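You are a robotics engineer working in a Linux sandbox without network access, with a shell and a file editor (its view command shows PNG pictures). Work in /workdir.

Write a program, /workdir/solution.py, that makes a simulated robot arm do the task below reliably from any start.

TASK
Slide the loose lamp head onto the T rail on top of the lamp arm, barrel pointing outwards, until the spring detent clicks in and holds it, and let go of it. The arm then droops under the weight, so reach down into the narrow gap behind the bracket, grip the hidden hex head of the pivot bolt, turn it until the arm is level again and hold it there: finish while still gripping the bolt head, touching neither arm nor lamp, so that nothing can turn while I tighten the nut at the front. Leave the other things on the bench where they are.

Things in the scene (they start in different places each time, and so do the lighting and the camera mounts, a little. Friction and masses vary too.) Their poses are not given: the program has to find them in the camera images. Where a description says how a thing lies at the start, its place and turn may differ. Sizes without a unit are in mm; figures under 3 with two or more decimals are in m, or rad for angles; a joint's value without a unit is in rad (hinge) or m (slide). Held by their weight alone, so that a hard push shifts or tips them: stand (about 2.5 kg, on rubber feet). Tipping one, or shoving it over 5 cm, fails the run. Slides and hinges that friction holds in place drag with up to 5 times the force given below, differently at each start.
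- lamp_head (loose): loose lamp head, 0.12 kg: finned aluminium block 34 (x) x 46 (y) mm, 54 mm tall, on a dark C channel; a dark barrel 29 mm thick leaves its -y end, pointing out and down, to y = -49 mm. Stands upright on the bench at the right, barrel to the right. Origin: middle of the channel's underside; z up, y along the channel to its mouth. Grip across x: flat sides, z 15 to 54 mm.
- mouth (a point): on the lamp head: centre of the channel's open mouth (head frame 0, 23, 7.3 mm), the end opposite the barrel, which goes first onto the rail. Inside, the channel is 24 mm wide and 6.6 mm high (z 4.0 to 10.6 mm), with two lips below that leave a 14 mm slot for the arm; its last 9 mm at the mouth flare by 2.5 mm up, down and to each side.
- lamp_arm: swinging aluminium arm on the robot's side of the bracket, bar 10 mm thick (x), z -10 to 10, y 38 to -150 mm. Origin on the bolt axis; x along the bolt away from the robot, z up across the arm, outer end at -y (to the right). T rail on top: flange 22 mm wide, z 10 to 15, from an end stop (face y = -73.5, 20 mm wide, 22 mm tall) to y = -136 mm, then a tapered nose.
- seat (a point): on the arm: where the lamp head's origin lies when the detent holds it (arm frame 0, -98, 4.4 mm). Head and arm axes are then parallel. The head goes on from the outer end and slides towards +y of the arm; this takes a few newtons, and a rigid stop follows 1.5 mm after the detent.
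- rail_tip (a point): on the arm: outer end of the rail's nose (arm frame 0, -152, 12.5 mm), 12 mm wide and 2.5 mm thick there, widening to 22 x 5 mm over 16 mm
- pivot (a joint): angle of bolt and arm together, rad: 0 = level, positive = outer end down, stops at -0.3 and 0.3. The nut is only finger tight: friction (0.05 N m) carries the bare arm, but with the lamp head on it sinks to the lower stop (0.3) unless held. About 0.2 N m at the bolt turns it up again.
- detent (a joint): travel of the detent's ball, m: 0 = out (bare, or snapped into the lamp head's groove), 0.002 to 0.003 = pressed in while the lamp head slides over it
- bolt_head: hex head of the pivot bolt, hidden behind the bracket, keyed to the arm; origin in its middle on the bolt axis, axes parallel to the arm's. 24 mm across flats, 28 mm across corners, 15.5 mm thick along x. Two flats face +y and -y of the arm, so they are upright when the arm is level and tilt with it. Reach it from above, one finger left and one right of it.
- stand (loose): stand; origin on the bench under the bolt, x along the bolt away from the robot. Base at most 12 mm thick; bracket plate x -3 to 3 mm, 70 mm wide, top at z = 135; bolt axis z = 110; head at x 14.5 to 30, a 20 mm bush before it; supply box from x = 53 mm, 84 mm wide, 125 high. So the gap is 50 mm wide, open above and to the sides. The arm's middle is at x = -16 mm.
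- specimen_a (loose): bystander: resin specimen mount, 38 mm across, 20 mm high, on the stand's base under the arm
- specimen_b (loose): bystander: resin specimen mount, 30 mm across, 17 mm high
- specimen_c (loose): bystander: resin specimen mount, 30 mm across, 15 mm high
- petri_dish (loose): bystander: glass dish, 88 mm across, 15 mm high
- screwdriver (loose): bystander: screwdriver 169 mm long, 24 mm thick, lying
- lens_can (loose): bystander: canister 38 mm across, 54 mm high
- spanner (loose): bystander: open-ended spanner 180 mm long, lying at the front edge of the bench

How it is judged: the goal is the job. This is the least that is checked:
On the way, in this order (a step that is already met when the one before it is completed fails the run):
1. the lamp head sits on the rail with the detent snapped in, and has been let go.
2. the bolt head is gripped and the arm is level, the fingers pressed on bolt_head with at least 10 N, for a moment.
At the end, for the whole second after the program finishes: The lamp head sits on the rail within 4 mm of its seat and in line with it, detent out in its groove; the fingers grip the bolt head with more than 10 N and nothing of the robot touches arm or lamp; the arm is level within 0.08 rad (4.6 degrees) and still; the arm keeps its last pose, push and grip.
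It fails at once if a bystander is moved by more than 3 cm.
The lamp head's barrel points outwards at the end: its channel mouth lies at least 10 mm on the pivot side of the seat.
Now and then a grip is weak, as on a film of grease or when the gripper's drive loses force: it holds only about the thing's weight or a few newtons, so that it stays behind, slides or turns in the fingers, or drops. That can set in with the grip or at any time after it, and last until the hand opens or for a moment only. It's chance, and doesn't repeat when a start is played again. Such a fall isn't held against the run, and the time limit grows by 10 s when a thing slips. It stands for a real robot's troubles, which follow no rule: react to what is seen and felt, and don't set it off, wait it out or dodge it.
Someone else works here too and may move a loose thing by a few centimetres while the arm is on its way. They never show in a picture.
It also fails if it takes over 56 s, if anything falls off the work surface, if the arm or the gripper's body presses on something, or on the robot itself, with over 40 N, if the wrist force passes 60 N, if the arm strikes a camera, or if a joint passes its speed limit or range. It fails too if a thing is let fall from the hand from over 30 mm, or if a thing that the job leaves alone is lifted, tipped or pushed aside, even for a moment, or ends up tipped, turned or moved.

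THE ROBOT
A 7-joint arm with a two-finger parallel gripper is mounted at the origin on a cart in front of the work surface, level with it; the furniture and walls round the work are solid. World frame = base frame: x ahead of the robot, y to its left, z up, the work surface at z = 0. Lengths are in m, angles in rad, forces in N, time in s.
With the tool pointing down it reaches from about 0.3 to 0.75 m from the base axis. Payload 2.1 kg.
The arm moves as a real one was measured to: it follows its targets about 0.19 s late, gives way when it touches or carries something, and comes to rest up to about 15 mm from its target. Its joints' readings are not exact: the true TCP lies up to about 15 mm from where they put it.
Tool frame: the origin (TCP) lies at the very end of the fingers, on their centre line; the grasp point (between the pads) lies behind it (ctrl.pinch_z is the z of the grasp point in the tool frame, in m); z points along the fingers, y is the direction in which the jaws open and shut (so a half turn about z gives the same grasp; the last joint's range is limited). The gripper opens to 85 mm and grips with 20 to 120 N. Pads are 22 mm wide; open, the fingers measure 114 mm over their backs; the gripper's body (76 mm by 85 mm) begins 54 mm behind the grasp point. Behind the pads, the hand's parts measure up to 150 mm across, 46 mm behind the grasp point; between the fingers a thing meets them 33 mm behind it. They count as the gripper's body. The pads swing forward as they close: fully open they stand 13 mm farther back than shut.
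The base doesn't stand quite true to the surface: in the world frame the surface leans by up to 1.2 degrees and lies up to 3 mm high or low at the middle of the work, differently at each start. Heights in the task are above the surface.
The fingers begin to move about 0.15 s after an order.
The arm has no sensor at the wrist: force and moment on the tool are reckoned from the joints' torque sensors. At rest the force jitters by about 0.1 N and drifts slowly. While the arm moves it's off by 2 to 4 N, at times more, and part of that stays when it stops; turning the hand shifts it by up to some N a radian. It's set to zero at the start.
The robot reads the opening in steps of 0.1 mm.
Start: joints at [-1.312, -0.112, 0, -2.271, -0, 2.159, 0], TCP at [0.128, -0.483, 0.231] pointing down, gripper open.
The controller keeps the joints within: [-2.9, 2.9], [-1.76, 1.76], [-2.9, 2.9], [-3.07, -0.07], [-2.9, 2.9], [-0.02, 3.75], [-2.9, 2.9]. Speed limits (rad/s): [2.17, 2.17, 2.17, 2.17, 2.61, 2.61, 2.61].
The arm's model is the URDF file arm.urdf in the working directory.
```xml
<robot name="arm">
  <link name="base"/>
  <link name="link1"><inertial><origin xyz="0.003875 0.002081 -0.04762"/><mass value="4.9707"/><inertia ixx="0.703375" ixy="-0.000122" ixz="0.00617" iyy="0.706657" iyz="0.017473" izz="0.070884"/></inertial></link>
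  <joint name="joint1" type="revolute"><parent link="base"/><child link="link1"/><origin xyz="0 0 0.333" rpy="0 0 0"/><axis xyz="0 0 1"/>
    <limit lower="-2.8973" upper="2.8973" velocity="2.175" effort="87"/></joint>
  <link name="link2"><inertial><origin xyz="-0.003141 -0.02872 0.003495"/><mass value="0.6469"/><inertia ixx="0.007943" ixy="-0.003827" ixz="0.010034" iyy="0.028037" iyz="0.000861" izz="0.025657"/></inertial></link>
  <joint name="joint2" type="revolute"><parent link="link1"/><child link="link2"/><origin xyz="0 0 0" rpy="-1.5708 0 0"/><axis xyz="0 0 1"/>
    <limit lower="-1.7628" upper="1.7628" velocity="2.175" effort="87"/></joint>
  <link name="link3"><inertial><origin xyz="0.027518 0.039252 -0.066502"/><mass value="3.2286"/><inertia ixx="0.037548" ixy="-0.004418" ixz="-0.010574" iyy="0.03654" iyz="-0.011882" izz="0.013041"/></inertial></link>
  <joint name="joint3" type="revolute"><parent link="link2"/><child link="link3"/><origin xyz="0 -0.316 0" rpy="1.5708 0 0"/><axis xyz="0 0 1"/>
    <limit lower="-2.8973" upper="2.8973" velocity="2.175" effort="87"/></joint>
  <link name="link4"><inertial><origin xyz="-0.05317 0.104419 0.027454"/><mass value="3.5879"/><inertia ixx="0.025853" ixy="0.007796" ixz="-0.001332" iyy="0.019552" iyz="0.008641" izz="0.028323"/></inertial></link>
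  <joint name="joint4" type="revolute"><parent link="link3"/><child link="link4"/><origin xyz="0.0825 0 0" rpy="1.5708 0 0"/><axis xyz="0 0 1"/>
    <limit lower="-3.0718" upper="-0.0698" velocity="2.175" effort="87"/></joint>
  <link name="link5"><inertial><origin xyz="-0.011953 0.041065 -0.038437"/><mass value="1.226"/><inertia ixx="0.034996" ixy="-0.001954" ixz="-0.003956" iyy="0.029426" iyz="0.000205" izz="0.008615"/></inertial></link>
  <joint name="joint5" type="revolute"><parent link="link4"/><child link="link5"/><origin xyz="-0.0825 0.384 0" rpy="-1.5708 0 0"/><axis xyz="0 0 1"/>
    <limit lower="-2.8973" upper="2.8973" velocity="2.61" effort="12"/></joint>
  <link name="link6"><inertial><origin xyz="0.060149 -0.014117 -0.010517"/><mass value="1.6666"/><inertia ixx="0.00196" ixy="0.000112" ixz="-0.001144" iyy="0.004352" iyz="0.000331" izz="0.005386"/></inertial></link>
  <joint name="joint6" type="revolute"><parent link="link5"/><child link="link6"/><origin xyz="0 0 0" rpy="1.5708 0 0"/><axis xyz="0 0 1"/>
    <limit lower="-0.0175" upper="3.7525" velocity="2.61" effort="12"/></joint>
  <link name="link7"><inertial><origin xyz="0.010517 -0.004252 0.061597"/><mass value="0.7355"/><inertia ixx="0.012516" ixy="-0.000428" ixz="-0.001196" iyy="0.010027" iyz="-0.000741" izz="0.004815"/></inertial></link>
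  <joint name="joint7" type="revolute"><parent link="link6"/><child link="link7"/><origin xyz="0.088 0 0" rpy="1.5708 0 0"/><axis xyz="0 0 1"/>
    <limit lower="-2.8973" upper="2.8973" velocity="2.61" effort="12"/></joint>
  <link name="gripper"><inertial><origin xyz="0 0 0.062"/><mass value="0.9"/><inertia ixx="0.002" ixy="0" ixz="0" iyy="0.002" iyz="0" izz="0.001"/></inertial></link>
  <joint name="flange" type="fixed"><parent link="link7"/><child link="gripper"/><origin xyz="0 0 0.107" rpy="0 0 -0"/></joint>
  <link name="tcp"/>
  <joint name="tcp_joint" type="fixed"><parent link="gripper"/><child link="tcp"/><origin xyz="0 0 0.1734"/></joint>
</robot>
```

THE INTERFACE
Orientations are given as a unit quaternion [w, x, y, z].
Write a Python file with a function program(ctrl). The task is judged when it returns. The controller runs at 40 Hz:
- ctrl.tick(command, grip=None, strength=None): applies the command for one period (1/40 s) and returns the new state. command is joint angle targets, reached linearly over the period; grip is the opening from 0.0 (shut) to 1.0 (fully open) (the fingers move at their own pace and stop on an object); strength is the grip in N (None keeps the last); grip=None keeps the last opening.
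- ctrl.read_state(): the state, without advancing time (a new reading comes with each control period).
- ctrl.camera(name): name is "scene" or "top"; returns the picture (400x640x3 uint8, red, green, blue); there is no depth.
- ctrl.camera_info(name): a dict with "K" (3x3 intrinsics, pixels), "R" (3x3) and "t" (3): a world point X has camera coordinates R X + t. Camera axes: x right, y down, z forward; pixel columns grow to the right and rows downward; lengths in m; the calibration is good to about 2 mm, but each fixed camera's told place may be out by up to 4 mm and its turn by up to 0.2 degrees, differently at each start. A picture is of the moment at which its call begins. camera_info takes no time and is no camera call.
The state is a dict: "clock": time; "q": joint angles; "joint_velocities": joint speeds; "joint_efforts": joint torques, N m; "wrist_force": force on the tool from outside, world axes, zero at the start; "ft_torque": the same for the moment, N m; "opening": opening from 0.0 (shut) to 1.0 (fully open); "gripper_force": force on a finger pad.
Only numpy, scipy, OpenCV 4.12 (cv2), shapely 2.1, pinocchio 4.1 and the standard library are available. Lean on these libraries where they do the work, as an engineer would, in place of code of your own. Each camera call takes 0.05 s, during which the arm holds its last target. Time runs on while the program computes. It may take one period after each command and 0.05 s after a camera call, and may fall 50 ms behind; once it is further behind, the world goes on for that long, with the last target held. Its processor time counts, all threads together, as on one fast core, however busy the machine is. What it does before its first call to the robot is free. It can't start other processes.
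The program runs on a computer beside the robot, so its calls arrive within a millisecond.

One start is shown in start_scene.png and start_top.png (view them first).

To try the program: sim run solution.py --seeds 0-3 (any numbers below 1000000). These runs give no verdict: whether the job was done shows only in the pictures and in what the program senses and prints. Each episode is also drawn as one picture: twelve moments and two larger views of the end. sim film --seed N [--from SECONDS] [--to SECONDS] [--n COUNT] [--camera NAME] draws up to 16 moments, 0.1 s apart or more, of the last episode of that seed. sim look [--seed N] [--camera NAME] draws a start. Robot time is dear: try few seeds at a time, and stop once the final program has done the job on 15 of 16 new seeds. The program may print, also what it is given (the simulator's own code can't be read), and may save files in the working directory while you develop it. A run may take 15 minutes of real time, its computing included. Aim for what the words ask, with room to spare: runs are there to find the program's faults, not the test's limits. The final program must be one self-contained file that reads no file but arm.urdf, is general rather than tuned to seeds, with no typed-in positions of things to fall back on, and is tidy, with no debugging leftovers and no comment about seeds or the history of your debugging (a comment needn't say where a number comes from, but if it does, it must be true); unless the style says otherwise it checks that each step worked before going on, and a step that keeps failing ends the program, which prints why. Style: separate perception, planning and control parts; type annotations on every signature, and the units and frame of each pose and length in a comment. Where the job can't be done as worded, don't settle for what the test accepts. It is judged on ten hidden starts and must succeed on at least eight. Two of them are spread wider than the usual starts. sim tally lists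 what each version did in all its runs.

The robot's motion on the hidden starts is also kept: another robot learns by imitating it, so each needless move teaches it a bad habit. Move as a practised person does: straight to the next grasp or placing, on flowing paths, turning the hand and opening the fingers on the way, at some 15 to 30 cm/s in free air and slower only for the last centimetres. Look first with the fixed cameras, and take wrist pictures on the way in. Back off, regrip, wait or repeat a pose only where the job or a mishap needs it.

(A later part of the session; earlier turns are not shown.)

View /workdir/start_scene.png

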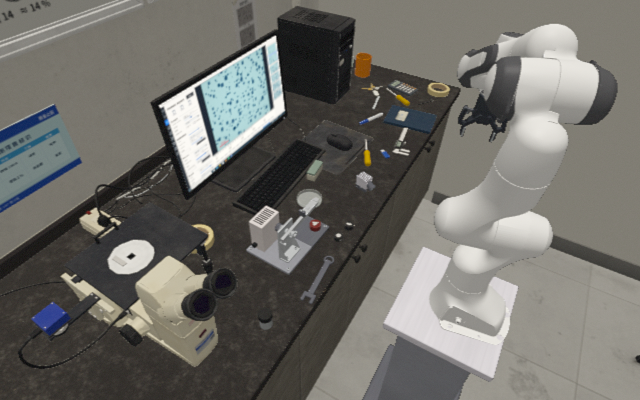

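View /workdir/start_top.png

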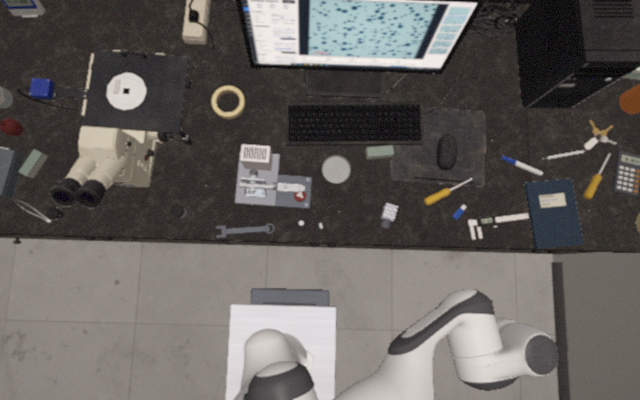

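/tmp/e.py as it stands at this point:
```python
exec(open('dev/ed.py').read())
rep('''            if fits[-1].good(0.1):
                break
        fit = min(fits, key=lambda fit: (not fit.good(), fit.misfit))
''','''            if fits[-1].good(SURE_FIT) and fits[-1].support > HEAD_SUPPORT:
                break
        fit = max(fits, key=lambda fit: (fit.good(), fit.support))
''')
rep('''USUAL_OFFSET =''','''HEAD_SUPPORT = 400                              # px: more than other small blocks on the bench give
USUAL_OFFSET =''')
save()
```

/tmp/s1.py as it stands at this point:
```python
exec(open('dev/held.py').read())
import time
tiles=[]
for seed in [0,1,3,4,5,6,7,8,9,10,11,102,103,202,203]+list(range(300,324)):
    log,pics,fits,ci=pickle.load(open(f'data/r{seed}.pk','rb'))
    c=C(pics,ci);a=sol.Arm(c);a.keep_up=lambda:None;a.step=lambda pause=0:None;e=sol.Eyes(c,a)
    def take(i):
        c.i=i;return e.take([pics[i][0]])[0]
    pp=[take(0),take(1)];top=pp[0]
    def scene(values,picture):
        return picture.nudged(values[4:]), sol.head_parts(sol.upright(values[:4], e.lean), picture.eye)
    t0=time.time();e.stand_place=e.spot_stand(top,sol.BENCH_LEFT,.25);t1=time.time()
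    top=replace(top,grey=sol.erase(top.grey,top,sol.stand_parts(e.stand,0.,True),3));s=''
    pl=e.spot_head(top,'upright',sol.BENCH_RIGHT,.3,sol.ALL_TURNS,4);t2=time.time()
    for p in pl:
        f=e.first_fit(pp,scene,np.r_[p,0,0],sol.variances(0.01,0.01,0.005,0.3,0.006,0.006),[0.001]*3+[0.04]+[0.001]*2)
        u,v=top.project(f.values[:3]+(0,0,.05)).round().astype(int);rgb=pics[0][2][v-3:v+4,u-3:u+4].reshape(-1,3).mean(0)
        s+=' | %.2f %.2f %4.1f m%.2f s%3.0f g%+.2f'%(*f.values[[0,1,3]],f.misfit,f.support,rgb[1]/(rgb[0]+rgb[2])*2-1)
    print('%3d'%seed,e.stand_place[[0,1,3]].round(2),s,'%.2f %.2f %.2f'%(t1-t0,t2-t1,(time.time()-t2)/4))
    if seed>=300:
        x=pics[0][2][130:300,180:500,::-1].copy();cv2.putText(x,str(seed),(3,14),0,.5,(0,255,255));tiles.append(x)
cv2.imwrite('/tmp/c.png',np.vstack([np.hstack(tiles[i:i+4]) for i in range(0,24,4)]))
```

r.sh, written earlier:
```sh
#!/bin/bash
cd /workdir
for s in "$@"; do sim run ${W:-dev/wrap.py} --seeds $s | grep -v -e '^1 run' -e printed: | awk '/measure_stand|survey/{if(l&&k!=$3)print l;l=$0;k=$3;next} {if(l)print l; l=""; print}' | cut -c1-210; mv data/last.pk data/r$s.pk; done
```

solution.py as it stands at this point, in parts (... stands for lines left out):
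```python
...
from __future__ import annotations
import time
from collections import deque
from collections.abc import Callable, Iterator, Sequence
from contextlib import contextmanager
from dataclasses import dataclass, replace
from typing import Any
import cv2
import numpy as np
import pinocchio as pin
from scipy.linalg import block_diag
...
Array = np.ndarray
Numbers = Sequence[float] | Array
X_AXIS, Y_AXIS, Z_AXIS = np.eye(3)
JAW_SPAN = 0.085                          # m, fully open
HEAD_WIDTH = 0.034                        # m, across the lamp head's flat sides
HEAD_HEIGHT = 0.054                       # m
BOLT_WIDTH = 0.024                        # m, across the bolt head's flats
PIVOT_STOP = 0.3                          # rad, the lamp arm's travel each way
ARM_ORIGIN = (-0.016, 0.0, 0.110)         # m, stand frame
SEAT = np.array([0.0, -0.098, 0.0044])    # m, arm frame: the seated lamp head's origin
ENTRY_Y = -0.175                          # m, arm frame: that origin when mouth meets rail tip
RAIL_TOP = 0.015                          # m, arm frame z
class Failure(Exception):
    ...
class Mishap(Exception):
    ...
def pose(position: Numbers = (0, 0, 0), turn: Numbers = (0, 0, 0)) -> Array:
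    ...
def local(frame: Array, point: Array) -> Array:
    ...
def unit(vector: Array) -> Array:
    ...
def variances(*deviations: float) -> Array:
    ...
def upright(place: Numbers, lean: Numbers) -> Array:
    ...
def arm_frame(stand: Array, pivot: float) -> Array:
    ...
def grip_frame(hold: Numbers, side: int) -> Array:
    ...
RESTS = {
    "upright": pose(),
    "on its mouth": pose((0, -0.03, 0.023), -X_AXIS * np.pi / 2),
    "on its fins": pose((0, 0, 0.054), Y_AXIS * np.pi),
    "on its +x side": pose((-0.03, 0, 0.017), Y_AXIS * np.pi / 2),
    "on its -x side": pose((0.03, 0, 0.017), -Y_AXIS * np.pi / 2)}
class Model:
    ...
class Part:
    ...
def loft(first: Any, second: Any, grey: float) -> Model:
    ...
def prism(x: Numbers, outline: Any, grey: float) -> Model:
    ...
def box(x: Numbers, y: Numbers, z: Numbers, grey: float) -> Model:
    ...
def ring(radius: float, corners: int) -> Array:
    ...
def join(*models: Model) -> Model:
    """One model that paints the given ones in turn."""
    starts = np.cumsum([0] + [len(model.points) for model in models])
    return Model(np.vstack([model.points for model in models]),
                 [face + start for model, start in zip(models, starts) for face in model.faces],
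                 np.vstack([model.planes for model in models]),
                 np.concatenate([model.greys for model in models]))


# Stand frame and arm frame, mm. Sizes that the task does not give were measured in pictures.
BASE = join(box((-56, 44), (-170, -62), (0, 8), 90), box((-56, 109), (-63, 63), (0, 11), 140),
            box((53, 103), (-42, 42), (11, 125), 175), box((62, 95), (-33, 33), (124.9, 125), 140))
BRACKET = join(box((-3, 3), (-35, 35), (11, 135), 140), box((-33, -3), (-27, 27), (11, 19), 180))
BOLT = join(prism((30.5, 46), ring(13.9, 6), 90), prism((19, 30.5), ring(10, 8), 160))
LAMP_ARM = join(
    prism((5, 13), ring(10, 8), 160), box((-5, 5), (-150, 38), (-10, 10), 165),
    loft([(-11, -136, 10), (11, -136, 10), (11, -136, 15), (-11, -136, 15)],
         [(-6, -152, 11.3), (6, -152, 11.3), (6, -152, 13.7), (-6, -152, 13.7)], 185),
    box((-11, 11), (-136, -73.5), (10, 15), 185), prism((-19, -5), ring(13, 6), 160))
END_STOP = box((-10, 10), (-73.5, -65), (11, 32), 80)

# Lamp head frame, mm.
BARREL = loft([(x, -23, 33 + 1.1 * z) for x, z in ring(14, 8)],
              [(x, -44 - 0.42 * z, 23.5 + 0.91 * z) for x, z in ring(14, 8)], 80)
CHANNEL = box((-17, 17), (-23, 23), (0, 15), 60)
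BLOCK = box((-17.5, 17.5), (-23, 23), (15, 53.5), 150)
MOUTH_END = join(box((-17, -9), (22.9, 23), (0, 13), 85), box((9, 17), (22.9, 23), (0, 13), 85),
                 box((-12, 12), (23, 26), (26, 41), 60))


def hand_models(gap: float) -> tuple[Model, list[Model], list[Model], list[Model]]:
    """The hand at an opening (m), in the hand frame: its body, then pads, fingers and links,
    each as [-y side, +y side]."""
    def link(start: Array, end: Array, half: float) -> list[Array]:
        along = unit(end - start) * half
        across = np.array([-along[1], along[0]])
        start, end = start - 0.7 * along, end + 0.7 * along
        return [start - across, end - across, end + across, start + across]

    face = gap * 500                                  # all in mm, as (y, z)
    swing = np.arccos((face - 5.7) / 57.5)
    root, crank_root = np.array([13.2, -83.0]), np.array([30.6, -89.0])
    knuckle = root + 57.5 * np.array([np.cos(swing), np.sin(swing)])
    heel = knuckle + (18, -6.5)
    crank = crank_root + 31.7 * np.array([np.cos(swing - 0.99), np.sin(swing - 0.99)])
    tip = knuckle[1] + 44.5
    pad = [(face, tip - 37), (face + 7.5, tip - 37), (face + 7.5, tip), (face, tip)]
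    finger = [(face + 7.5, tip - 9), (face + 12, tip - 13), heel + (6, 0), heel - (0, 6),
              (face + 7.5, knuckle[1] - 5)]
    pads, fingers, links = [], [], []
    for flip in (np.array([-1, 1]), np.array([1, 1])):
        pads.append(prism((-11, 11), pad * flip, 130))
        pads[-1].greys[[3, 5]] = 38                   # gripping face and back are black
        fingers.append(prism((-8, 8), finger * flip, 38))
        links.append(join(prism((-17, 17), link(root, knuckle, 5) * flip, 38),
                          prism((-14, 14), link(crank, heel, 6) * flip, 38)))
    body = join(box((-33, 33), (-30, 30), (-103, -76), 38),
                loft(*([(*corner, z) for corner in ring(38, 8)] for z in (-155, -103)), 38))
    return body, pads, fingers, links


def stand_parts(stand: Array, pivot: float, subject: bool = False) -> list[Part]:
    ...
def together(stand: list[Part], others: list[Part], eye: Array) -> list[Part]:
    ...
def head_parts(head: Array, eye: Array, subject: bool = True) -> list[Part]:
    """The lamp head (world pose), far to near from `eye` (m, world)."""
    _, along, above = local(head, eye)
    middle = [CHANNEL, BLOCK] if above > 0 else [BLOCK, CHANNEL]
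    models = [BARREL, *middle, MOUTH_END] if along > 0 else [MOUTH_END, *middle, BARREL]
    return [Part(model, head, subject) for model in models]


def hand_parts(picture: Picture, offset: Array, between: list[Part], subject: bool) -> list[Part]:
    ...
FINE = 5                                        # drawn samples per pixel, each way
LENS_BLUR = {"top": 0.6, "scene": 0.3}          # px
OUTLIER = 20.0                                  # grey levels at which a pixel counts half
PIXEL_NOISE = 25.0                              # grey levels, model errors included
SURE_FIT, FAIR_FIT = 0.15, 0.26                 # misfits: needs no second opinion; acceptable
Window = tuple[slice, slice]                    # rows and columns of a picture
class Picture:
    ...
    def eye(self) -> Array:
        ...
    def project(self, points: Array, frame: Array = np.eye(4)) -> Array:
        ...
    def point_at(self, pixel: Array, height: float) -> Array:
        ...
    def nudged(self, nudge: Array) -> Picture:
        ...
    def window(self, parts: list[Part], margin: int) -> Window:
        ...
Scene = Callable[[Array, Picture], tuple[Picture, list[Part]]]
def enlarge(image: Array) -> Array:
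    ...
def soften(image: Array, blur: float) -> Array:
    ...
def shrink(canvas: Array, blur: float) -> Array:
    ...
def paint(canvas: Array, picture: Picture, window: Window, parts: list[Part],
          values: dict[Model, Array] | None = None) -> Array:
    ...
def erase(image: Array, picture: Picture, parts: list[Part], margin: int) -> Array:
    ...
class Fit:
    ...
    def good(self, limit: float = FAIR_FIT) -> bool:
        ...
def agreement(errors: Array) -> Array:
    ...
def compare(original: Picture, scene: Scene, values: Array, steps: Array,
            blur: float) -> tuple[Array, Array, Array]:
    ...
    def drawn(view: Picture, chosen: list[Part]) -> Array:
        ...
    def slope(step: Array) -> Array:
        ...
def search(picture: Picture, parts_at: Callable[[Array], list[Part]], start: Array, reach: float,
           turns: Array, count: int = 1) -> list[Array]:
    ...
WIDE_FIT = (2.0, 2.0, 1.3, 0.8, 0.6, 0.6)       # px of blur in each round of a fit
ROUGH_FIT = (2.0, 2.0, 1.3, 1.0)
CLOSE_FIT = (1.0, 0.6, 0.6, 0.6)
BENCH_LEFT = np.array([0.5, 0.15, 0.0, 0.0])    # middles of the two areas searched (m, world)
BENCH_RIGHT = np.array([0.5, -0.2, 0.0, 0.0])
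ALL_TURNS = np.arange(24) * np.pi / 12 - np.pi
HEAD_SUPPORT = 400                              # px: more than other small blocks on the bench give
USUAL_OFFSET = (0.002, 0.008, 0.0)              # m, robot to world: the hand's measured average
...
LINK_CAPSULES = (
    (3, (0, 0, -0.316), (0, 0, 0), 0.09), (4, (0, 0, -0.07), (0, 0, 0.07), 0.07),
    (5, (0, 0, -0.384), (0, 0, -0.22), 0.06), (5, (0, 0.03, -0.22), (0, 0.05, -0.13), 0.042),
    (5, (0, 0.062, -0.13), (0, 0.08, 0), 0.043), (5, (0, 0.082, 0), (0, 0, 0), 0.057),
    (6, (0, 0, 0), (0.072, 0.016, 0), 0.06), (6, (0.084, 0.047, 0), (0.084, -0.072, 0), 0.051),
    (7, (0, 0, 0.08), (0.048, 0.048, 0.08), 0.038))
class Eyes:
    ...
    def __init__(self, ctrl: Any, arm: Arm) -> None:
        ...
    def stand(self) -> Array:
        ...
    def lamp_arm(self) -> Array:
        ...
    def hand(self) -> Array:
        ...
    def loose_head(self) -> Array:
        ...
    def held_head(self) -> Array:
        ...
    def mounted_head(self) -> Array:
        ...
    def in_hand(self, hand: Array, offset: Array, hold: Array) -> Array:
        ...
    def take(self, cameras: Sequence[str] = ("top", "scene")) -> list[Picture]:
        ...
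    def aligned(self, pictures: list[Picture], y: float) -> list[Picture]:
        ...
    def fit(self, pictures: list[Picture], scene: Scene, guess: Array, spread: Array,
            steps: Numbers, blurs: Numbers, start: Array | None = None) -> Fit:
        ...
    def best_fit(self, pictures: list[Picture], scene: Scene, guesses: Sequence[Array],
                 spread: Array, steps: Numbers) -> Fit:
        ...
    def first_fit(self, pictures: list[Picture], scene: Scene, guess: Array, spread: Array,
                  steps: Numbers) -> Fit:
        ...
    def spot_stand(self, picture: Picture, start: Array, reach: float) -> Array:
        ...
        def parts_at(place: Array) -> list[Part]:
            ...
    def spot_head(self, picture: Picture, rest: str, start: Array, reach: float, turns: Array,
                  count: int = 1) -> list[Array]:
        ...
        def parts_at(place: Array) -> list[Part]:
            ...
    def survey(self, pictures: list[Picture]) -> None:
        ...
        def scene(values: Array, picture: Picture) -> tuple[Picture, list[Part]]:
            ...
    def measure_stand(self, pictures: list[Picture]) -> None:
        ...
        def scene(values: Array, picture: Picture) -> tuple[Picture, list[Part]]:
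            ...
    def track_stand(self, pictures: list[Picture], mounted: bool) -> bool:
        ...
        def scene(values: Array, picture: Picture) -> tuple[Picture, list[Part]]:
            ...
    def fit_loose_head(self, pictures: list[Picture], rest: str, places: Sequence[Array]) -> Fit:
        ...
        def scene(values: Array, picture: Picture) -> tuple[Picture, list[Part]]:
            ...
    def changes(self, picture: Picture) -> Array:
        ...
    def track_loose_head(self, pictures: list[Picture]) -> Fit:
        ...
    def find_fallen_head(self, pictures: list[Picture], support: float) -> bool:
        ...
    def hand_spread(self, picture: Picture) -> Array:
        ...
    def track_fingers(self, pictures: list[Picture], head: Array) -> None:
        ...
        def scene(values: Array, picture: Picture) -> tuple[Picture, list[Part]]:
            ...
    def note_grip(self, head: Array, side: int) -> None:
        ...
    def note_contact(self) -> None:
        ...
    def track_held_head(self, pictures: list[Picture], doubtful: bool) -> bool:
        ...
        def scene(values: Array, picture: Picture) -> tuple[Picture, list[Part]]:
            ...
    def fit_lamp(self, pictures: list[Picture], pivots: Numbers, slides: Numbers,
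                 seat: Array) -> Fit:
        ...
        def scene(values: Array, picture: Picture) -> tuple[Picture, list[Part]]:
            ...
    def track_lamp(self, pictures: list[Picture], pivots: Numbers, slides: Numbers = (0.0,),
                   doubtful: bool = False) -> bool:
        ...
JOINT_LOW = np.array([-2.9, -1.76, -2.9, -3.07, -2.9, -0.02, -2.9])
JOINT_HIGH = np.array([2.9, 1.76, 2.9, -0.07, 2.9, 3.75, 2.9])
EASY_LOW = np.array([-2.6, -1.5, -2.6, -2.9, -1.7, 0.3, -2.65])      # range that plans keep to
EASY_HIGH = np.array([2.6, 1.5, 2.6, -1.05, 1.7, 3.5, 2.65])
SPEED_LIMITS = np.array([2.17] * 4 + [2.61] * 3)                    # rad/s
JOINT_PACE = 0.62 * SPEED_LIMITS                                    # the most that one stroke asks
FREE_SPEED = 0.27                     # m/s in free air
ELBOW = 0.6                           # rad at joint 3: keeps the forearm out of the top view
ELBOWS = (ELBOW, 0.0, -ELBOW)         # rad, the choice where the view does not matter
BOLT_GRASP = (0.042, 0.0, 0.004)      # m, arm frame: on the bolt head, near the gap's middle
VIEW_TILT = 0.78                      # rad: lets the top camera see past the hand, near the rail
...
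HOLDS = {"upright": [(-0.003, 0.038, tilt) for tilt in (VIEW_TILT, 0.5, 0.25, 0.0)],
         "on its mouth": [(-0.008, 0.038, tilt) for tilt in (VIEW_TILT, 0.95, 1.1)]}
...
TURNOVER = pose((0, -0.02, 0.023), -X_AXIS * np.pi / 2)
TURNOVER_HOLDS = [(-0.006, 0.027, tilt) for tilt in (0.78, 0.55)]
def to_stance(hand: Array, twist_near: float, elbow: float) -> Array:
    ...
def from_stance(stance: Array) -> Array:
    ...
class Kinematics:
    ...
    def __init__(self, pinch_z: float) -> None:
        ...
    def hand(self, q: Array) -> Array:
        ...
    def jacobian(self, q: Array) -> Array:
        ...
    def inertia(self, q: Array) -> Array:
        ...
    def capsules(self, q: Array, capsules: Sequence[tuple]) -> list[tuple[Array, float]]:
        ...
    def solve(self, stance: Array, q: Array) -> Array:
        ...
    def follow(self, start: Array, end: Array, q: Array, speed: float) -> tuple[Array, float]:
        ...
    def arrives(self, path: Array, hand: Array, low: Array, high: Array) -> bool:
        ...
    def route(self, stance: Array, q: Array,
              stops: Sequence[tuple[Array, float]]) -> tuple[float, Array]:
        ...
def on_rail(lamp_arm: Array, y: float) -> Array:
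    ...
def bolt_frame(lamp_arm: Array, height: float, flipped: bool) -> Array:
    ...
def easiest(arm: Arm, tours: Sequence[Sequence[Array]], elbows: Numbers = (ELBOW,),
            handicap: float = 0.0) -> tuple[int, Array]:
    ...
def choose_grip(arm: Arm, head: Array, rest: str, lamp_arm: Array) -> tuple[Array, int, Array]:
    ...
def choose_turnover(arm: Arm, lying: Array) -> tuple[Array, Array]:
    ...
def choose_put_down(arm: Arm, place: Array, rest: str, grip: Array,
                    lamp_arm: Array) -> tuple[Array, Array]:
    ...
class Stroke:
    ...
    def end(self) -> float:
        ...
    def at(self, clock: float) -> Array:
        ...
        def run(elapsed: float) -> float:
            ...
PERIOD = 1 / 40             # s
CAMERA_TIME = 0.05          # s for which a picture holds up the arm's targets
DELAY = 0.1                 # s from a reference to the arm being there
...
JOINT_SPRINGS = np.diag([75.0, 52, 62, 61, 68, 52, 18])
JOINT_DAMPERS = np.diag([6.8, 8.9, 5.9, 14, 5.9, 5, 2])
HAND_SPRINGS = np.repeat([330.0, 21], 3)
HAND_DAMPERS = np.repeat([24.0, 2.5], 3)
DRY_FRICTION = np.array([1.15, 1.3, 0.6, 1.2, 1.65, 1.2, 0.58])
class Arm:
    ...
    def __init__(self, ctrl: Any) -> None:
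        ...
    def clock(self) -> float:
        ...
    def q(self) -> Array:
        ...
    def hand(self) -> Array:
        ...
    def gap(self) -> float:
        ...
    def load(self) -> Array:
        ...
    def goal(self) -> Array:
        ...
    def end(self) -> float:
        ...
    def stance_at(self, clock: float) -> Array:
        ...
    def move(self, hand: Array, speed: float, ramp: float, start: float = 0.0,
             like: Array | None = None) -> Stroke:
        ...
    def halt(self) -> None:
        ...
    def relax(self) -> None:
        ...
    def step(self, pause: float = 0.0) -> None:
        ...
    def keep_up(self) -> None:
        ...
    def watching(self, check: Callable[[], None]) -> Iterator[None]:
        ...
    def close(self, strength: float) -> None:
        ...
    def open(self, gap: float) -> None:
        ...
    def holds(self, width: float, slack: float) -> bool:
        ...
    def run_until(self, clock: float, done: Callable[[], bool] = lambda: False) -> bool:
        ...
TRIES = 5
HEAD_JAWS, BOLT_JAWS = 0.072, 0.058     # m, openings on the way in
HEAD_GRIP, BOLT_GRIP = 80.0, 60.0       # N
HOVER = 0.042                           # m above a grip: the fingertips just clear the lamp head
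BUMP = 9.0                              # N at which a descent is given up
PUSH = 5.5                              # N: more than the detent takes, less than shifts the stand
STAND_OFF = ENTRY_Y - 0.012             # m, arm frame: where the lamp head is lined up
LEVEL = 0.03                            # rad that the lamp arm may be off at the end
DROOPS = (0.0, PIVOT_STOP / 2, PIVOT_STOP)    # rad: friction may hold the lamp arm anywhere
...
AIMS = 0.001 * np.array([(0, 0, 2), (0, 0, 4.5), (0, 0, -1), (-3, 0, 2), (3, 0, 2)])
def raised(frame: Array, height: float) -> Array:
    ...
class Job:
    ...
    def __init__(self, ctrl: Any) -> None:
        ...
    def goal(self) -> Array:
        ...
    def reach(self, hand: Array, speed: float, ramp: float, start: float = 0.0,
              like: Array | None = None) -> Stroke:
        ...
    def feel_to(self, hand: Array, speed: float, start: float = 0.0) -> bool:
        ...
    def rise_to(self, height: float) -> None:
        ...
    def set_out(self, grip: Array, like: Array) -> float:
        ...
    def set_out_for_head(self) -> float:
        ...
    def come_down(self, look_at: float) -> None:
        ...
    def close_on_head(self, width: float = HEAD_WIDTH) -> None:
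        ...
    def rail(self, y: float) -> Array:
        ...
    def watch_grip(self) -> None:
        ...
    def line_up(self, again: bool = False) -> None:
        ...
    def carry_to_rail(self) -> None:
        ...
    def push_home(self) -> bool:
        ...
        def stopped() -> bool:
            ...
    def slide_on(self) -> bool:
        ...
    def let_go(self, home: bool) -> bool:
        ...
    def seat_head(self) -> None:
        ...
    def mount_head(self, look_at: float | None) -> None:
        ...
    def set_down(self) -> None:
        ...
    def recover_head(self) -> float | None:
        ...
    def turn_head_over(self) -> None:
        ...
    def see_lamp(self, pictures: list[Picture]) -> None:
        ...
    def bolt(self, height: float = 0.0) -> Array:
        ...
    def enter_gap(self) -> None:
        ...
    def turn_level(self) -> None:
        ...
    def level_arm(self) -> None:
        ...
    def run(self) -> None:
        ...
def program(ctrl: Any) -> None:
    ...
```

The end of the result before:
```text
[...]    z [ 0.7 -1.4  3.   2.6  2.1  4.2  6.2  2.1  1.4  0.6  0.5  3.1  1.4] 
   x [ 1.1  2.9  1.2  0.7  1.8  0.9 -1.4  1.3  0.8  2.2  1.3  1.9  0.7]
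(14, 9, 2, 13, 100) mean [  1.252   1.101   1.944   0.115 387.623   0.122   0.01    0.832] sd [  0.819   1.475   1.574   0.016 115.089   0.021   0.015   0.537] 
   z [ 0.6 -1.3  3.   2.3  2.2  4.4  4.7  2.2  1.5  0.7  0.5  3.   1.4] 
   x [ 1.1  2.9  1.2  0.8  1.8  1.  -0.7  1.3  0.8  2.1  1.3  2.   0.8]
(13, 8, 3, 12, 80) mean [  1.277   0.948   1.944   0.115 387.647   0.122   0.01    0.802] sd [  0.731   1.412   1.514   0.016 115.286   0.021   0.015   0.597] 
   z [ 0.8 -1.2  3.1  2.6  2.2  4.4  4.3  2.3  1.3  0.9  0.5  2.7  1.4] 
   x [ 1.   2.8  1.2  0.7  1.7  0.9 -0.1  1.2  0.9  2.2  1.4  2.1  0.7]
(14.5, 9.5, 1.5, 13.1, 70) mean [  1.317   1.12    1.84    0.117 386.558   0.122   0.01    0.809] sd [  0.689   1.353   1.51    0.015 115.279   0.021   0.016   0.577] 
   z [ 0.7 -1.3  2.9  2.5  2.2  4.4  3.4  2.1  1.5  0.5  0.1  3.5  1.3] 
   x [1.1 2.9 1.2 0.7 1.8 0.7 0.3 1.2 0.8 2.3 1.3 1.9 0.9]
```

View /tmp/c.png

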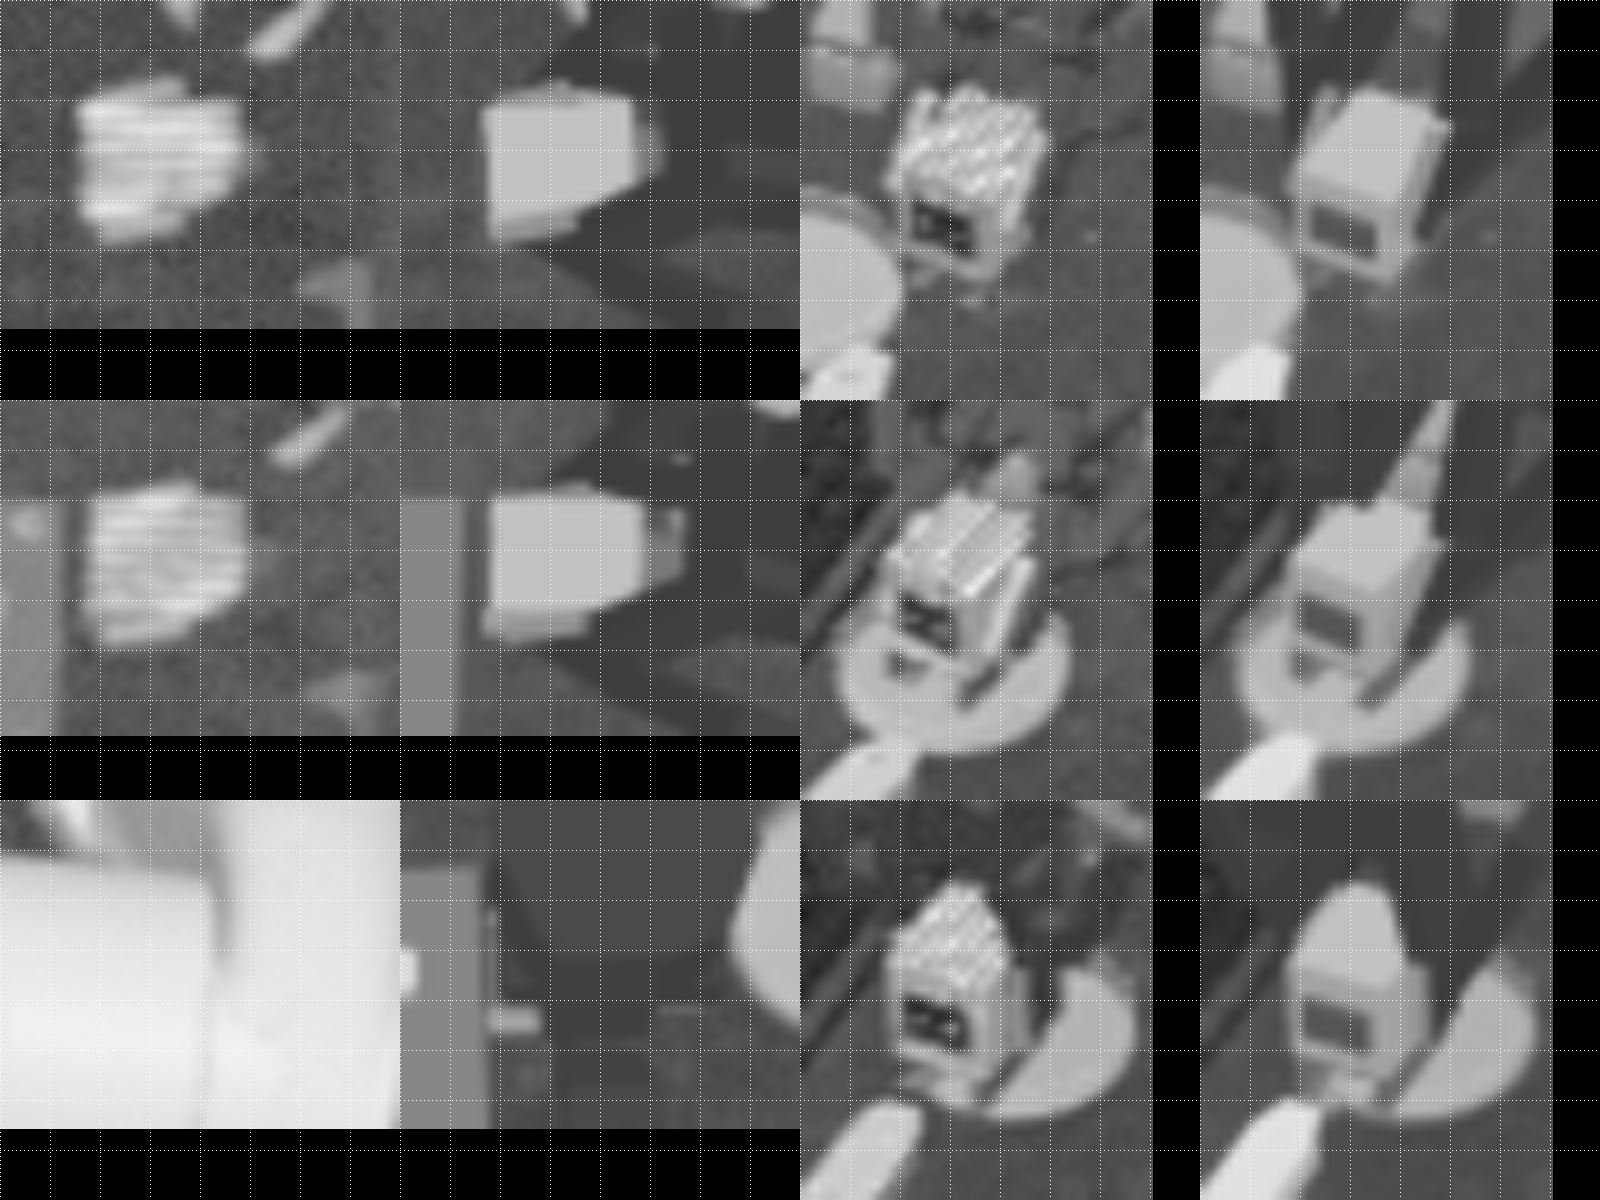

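```bash
cd /workdir && cat > /tmp/e.py <<'E'
exec(open('dev/ed.py').read())
sec('''CHANNEL = box(''','''

def hand_models''','''CHANNEL_SIDES = [join(box((8 * side, 13 * side), (-23, 23), (0, 3), 80),
                      box((13 * side, 17 * side), (-23, 23), (0, 12), 80)) for side in (-1, 1)]
CHANNEL_ROOF = box((-17, 17), (-23, 23), (12, 15), 80)
BLOCK = box((-17.5, 17.5), (-23, 23), (15, 53.5), 150)
SOCKET = box((-12, 12), (23, 26), (26, 41), 60)
''')
sec('''    _, along, above = local(head, eye)''','''    return [Part(model, head, subject)''','''    across, along, above = local(head, eye)
    sides = CHANNEL_SIDES if across > 0 else CHANNEL_SIDES[::-1]
    middle = [*sides, CHANNEL_ROOF, BLOCK] if above > 0 else [BLOCK, CHANNEL_ROOF, *sides]
    models = [BARREL, *middle, SOCKET] if along > 0 else [SOCKET, *middle, BARREL]
''')
save()
E
python /tmp/e.py; python /tmp/s1.py | cut -c1-100 | awk '{print $1,$0}' | cut -c1-105 | sed -n '1,60p' | awk -F'|' '{print $2"|"$3}' | paste - - ; mkdir -p data/st; cp data/r3??.pk data/st/; dev/r.sh 301 316 311; sim tally | tail -3
```

```text
 0.48 -0.27 -0.4 m0.06 s518 g-0.01 | 0.62 -0.26 -3.1 m0.11 s319 g+0.08 	 0.50 -0.39  2.1 m0.05 s499 g+0.03 | 0.62 -0.26 -3.1 m0.12 s309 g+0.12 
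 0.50 -0.31 -0.0 m0.08 s412 g-0.01 | 0.62 -0.27 -3.1 m0.12 s308 g+0.07 	 0.51 -0.26 -0.1 m0.07 s447 g-0.03 | 0.62 -0.26 -3.1 m0.10 s305 g+0.07 
 0.48 -0.28  0.6 m0.07 s397 g-0.00 | 0.62 -0.26 -3.1 m0.11 s287 g+0.07 	 0.49 -0.31 -2.6 m0.08 s419 g-0.01 | 0.62 -0.26 -3.1 m0.11 s284 g+0.07 
 0.55 -0.23 -2.7 m0.09 s432 g-0.01 | 0.62 -0.26 -3.1 m0.12 s295 g+0.07 	 0.52 -0.32 -0.6 m0.04 s467 g+0.01 | 0.62 -0.26 -3.1 m0.11 s288 g+0.10 
 0.41 -0.34  0.0 m0.08 s422 g-0.02 | 0.62 -0.26 -3.1 m0.12 s291 g+0.07 	 0.47 -0.23  0.2 m0.08 s445 g-0.01 | 0.62 -0.26 -3.0 m0.09 s320 g+0.09 
 0.49 -0.29  2.1 m0.07 s521 g-0.00 | 0.62 -0.26 -3.1 m0.12 s298 g+0.08 	 0.52 -0.21 -3.1 m0.09 s443 g-0.01 | 0.63 -0.26 -3.1 m0.11 s304 g+0.08 
 0.49 -0.30 -2.8 m0.08 s440 g-0.01 | 0.62 -0.25 -3.1 m0.11 s298 g+0.07 	 0.49 -0.20 -1.6 m0.08 s516 g-0.02 | 0.63 -0.27 -3.0 m0.12 s296 g+0.10 
 0.53 -0.26  0.8 m0.10 s428 g-0.03 | 0.62 -0.26 -3.0 m0.09 s321 g+0.08 	 0.49 -0.26 -0.1 m0.07 s445 g-0.02 | 0.62 -0.26 -3.1 m0.12 s299 g+0.10 
 0.43 -0.39  2.1 m0.06 s501 g-0.01 | 0.62 -0.26 -3.0 m0.12 s302 g+0.09 	 0.45 -0.30  2.4 m0.05 s508 g-0.04 | 0.62 -0.26 -3.0 m0.11 s306 g+0.07 
 0.51 -0.17  1.1 m0.06 s497 g-0.02 | 0.62 -0.26 -3.1 m0.11 s311 g+0.07 	 0.51 -0.21 -2.3 m0.06 s457 g+0.00 | 0.62 -0.26 -3.1 m0.11 s298 g+0.08 
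 0.49 -0.14 -2.0 m0.05 s509 g-0.02 | 0.62 -0.26 -3.1 m0.11 s290 g+0.07 	 0.48 -0.35  2.1 m0.06 s484 g-0.01 | 0.62 -0.26 -3.1 m0.12 s288 g+0.07 
 0.41 -0.26 -1.4 m0.06 s486 g-0.02 | 0.62 -0.26 -3.1 m0.10 s345 g+0.09 	 0.54 -0.27  2.4 m0.07 s507 g-0.03 | 0.62 -0.26 -3.1 m0.11 s312 g+0.07 
 0.53 -0.21  0.2 m0.07 s449 g-0.02 | 0.63 -0.27 -3.1 m0.11 s316 g+0.08 	 0.48 -0.29  0.6 m0.10 s418 g+0.00 | 0.62 -0.26 -3.0 m0.10 s339 g+0.10 
 0.47 -0.40  1.9 m0.07 s459 g-0.01 | 0.62 -0.26 -3.0 m0.10 s297 g+0.08 	 0.52 -0.21 -0.2 m0.05 s476 g-0.02 | 0.62 -0.26 -3.0 m0.10 s314 g+0.07 
 0.51 -0.29  2.6 m0.05 s516 g-0.02 | 0.62 -0.26 -3.0 m0.09 s304 g+0.07 	 0.52 -0.30 -2.3 m0.08 s431 g-0.01 | 0.62 -0.26 -3.1 m0.11 s306 g+0.09 
 0.48 -0.37  1.1 m0.06 s476 g-0.02 | 0.62 -0.27 -3.1 m0.11 s314 g+0.06 	 0.47 -0.15 -1.8 m0.08 s518 g-0.01 | 0.62 -0.26 -3.0 m0.12 s326 g+0.08 
 0.47 -0.29  2.1 m0.05 s546 g-0.02 | 0.62 -0.26 -3.1 m0.09 s312 g+0.06 	 0.50 -0.25 -2.8 m0.08 s417 g+0.00 | 0.62 -0.26 -3.1 m0.12 s269 g+0.08 
 0.52 -0.25 -2.5 m0.08 s431 g-0.01 | 0.62 -0.26 -3.0 m0.09 s295 g+0.08 	 0.48 -0.31 -0.3 m0.05 s490 g-0.00 | 0.62 -0.26 -3.1 m0.11 s319 g+0.12 
 0.44 -0.29 -0.8 m0.05 s520 g-0.01 | 0.62 -0.26 -3.1 m0.11 s312 g+0.08 	 0.47 -0.23  0.7 m0.08 s446 g-0.02 | 0.62 -0.27 -3.1 m0.09 s317 g+0.07 
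 0.42 -0.34  2.2 m0.06 s515 g-0.02 | 0.62 -0.26 -3.1 m0.12 s282 g+0.07 	
seed 301: ran (14.98 s, 0.51 s of it while the program computed)
  peaks (forces smoothed over 0.04 s; joint_speed as a share of its limit): {'wrist_N': 6.94, 'joint_speed': 0.6}; upsets: ['lamp_head was moved 23 mm at 1.3 s']
     0.10- 0.10 survey            mis 0.06 sup 501 [ 0.4344 -0.3875 -0.0038  2.1345  0.      0.0001] d [ 0.0029  0.0036 -0.0038 -0.2217  0.      0.0001]
     0.88- 1.07 measure_stand     mis 0.10 sup 5698 [ 0.5414  0.2002 -0.0046  0.127  -0.001   0.0143 -0.0289 -0.0034  0.0008] d [ 0.0015  0.0026 -0.0046 -0.023  -0.001   0.0143 -0.0289 -0.0034  0.0007]
     2.12- 2.20 fit_loose_head    mis 0.13 sup 252 [ 0.4537 -0.3754  2.1335] d [ 0.0024  0.0011 -0.028 ]
     2.20- 2.35 track_fingers     mis 0.11 sup 71 [ 0.0023  0.006  -0.0056] d [ 0.0003 -0.002  -0.0056]
     2.60- 2.67 fit_loose_head    mis 0.13 sup 277 [ 0.4532 -0.375   2.1416] d [ 0.0004 -0.0003 -0.0005]
     2.67- 2.83 track_fingers     mis 0.11 sup 87 [ 0.0014  0.0057 -0.0058] d [-0.0008 -0.0003 -0.0001]
     6.08- 6.28 track_held_head   mis 0.10 sup 468 [-0.0009  0.0015  0.0014 -0.0024  0.0376  0.7705] d [-0.0023 -0.0042  0.0072  0.0007 -0.0017 -0.0105]
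     6.42- 6.62 track_held_head   mis 0.13 sup 475 [-0.0015  0.0015  0.0016 -0.0023  0.0375  0.7583] d [-0.0006 -0.      0.0001  0.0001 -0.0001 -0.0122]
     9.22- 9.22 fit_lamp          mis 0.10 sup 386 [-0.0305 -0.0001] d [0.0056 0.    ]
     9.95-10.00 fit_lamp          mis 0.08 sup 470 [-0.0266  0.0001] d [0.0004 0.    ]
    11.18-11.22 fit_lamp          mis 0.08 sup 490 [-0.032   0.0001] d [0.006 0.   ]
    11.22-11.30 track_fingers     mis 0.17 sup 47 [-0.004   0.0015 -0.0017] d [-0.001   0.0014 -0.0012]
    13.38-13.38 fit_lamp          mis 0.13 sup 448 [0.001  0.0009] d [0.0031 0.0004]
    13.38-13.38 track_stand       mis 0.15 sup 3182 [ 0.5414  0.2001  0.1262 -0.0015] d [ 0.     -0.0001 -0.0009 -0.0025]
    holding: lamp arm +0.1 degrees from level, lamp head +0.9 mm from its seat, grip 60 N
seed 301 drawn, picture: /workdir/pics/film_89_301.png
seed 316: ran (25.48 s, 1.23 s of it while the program computed)
  peaks (forces smoothed over 0.04 s; joint_speed as a share of its limit): {'wrist_N': 8.1, 'joint_speed': 0.62}; upsets: ['lamp_head was moved 19 mm at 2.0 s']
     0.10- 0.10 survey            mis 0.08 sup 516 [ 0.4657 -0.1544  0.005  -1.7809  0.001  -0.001 ] d [ 0.0005 -0.0026  0.005   0.0517  0.001  -0.001 ]
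     0.81- 0.98 measure_stand     mis 0.13 sup 5548 [ 0.559   0.2073  0.0019  0.003  -0.0127 -0.0095 -0.05    0.002   0.0002] d [ 0.0005 -0.0004  0.0019  0.003  -0.0127 -0.0095 -0.05    0.001   0.0013]
     2.56- 2.61 fit_loose_head    mis 0.08 sup 237 [ 0.482  -0.1646 -1.7846] d [ 0.0007 -0.0004  0.0161]
     2.61- 2.68 track_fingers     mis 0.12 sup 41 [-0.0032  0.0088  0.0029] d [-0.0052  0.0008  0.0029]
     2.88- 2.93 fit_loose_head    mis 0.08 sup 223 [ 0.482  -0.1642 -1.7724] d [ 0.0001 -0.      0.0036]
     2.93- 3.01 track_fingers     mis 0.10 sup 48 [-0.0036  0.0093  0.0033] d [-0.0004  0.0005  0.0004]
     6.53- 6.73 track_held_head   mis 0.11 sup 490 [-0.0009  0.004   0.0049 -0.0051  0.039  -0.0115] d [ 0.0027 -0.0053  0.0016 -0.0028 -0.0005 -0.0139]
     6.88- 7.03 track_held_head   mis 0.13 sup 218 [-0.0023  0.0042  0.0026 -0.0063  0.0383 -0.0146] d [-0.0014  0.0002 -0.0023 -0.0012 -0.0007 -0.0031]
     7.18- 7.36 track_held_head   mis 0.13 sup 202 [-0.0038  0.0038  0.0021 -0.0068  0.038  -0.011 ] d [-0.0014 -0.0004 -0.0005 -0.0005 -0.0002  0.0037]
     8.33- 8.33 fit_lamp          mis 0.13 sup 524 [-0.0665 -0.0684] d [0.0023 0.0003]
    the lamp head did not go onto the rail; lining it up again
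     9.58- 9.76 track_held_head   mis 0.14 sup 197 [-0.0036  0.0043  0.0014 -0.0068  0.0377 -0.0081] d [ 0.0002  0.0005 -0.0007  0.     -0.0004  0.0029]
     9.88-10.06 track_held_head   mis 0.16 sup 187 [-0.0033  0.0036  0.0006 -0.0071  0.0374 -0.0038] d [ 0.0003 -0.0008 -0.0008 -0.0003 -0.0003  0.0042]
    10.56-10.56 track_held_head   mis 0.16 sup 186 [-0.0039  0.0036  0.0014 -0.0087  0.0365  0.0092] d [-0.0006  0.     -0.0002 -0.0008 -0.0025  0.0356]
    13.07-13.07 fit_lamp          mis 0.16 sup 333 [-0.0771 -0.0048] d [0.0013 0.0001]
    13.07-13.07 fit_lamp          mis 0.15 sup 348 [-0.0032  0.0007] d [-0.0036  0.0006]
    the lamp head did not go onto the rail; lining it up again
    15.03-15.21 track_held_head   mis 0.14 sup 197 [-0.0031  0.0031 -0.0001 -0.0071  0.0369 -0.0039] d [ 0.0001 -0.0004 -0.0007 -0.0001 -0.0004 -0.0001]
    15.21-15.23 track_stand       mis 0.14 sup 4230 [ 0.559   0.2075  0.0018 -0.0379] d [-0.0001  0.0002 -0.0011  0.0286]
    15.23-15.23 track_stand       mis 0.15 sup 4119 [ 0.559   0.2073  0.0039 -0.0216] d [-0.     -0.     -0.0004  0.0008]
    15.58-15.73 track_held_head   mis 0.14 sup 197 [-0.0033  0.0034  0.0001 -0.0073  0.0367 -0.0026] d [-0.0002  0.0003  0.0001 -0.0001 -0.0002  0.0013]
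    18.31-18.31 fit_lamp          mis 0.13 sup 357 [-0.0383 -0.0007] d [-0.0032 -0.0006]
    19.03-19.08 fit_lamp          mis 0.13 sup 383 [0.0745 0.0028] d [ 0.0008 -0.0002]
    20.63-20.68 fit_lamp          mis 0.09 sup 416 [ 0.2898 -0.001 ] d [ 0.0025 -0.0004]
    20.68-20.68 track_stand       mis 0.18 sup 2487 [0.5591 0.2072 0.0058 0.2933] d [ 0.     -0.0002  0.0019  0.0034]
    20.68-20.76 track_fingers     mis 0.18 sup 48 [-0.0049  0.0059  0.0017] d [ 0.0005  0.0036 -0.0002]
    23.78-23.78 fit_lamp          mis 0.10 sup 531 [ 0.0143 -0.0003] d [0.0017 0.0004]
    23.78-23.78 track_stand       mis 0.18 sup 2636 [0.5589 0.2073 0.0043 0.0129] d [-0.0002 -0.      0.0005 -0.0014]
    holding: lamp arm +0.8 degrees from level, lamp head -0.3 mm from its seat, grip 59 N
seed 316 drawn, picture: /workdir/pics/film_90_316.png
seed 311: ran (16.15 s, 0.47 s of it while the program computed)
  peaks (forces smoothed over 0.04 s; joint_speed as a share of its limit): {'wrist_N': 8.38, 'joint_speed': 0.58}
     0.10- 0.10 survey            mis 0.07 sup 462 [ 0.4717 -0.3998  0.0039  1.9143  0.0038 -0.0008] d [-0.0011  0.0062  0.0039  0.0817  0.0038 -0.0008]
     0.73- 0.83 measure_stand     mis 0.08 sup 5875 [ 0.4867  0.1335 -0.0048  0.0588 -0.0118 -0.0091  0.0253  0.0049 -0.0036] d [ 0.0024  0.0002 -0.0048  0.0088 -0.0118 -0.0091  0.0253  0.0011 -0.0028]
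     2.51- 2.58 fit_loose_head    mis 0.12 sup 287 [ 0.4722 -0.4007  1.9105] d [ 0.0004  0.0001 -0.0008]
     2.58- 2.71 track_fingers     mis 0.10 sup 68 [ 0.0075  0.015  -0.0036] d [ 0.0055  0.007  -0.0036]
     2.96- 3.06 fit_loose_head    mis 0.08 sup 415 [ 0.4722 -0.4004  1.9053] d [ 0.0001  0.0003 -0.0086]
     3.06- 3.21 track_fingers     mis 0.11 sup 121 [ 0.0059  0.015  -0.0053] d [-0.0016 -0.     -0.0017]
     6.26- 6.46 track_held_head   mis 0.10 sup 449 [ 0.0061  0.0111 -0.001  -0.0023  0.0366  0.7636] d [ 0.0002 -0.0039  0.0043  0.0007 -0.0022 -0.0178]
     6.61- 6.81 track_held_head   mis 0.09 sup 476 [ 0.0062  0.0105 -0.0013 -0.0021  0.0364  0.7533] d [ 0.0001 -0.0006 -0.0003  0.0002 -0.0002 -0.0103]
     9.48- 9.48 fit_lamp          mis 0.11 sup 310 [0.0378 0.0001] d [0.0008 0.0006]
    10.21-10.26 fit_lamp          mis 0.10 sup 353 [0.1774 0.0008] d [0.0062 0.0001]
    11.46-11.51 fit_lamp          mis 0.11 sup 323 [ 0.2921 -0.0003] d [ 0.0037 -0.0002]
    11.51-11.58 track_fingers     mis 0.10 sup 52 [ 0.006   0.0102 -0.0051] d [ 0.0004  0.0012 -0.0005]
    14.53-14.53 fit_lamp          mis 0.10 sup 403 [ 0.0214 -0.0001] d [0.0071 0.0002]
    holding: lamp arm +1.2 degrees from level, lamp head -0.1 mm from its seat, grip 60 N
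seed 311 drawn, picture: /workdir/pics/film_91_311.png
version 14, solution.py: 4 runs, on seeds 200-203; peak wrist force 20 N, highest fall 0 mm, largest shift of a thing to be left alone 2 mm
version 15, dev/grab2.py: 24 runs, on seeds 300-323; peak wrist force 0 N, highest fall 0 mm, largest shift of a thing to be left alone 0 mm
The program as it stands hasn't run.
```

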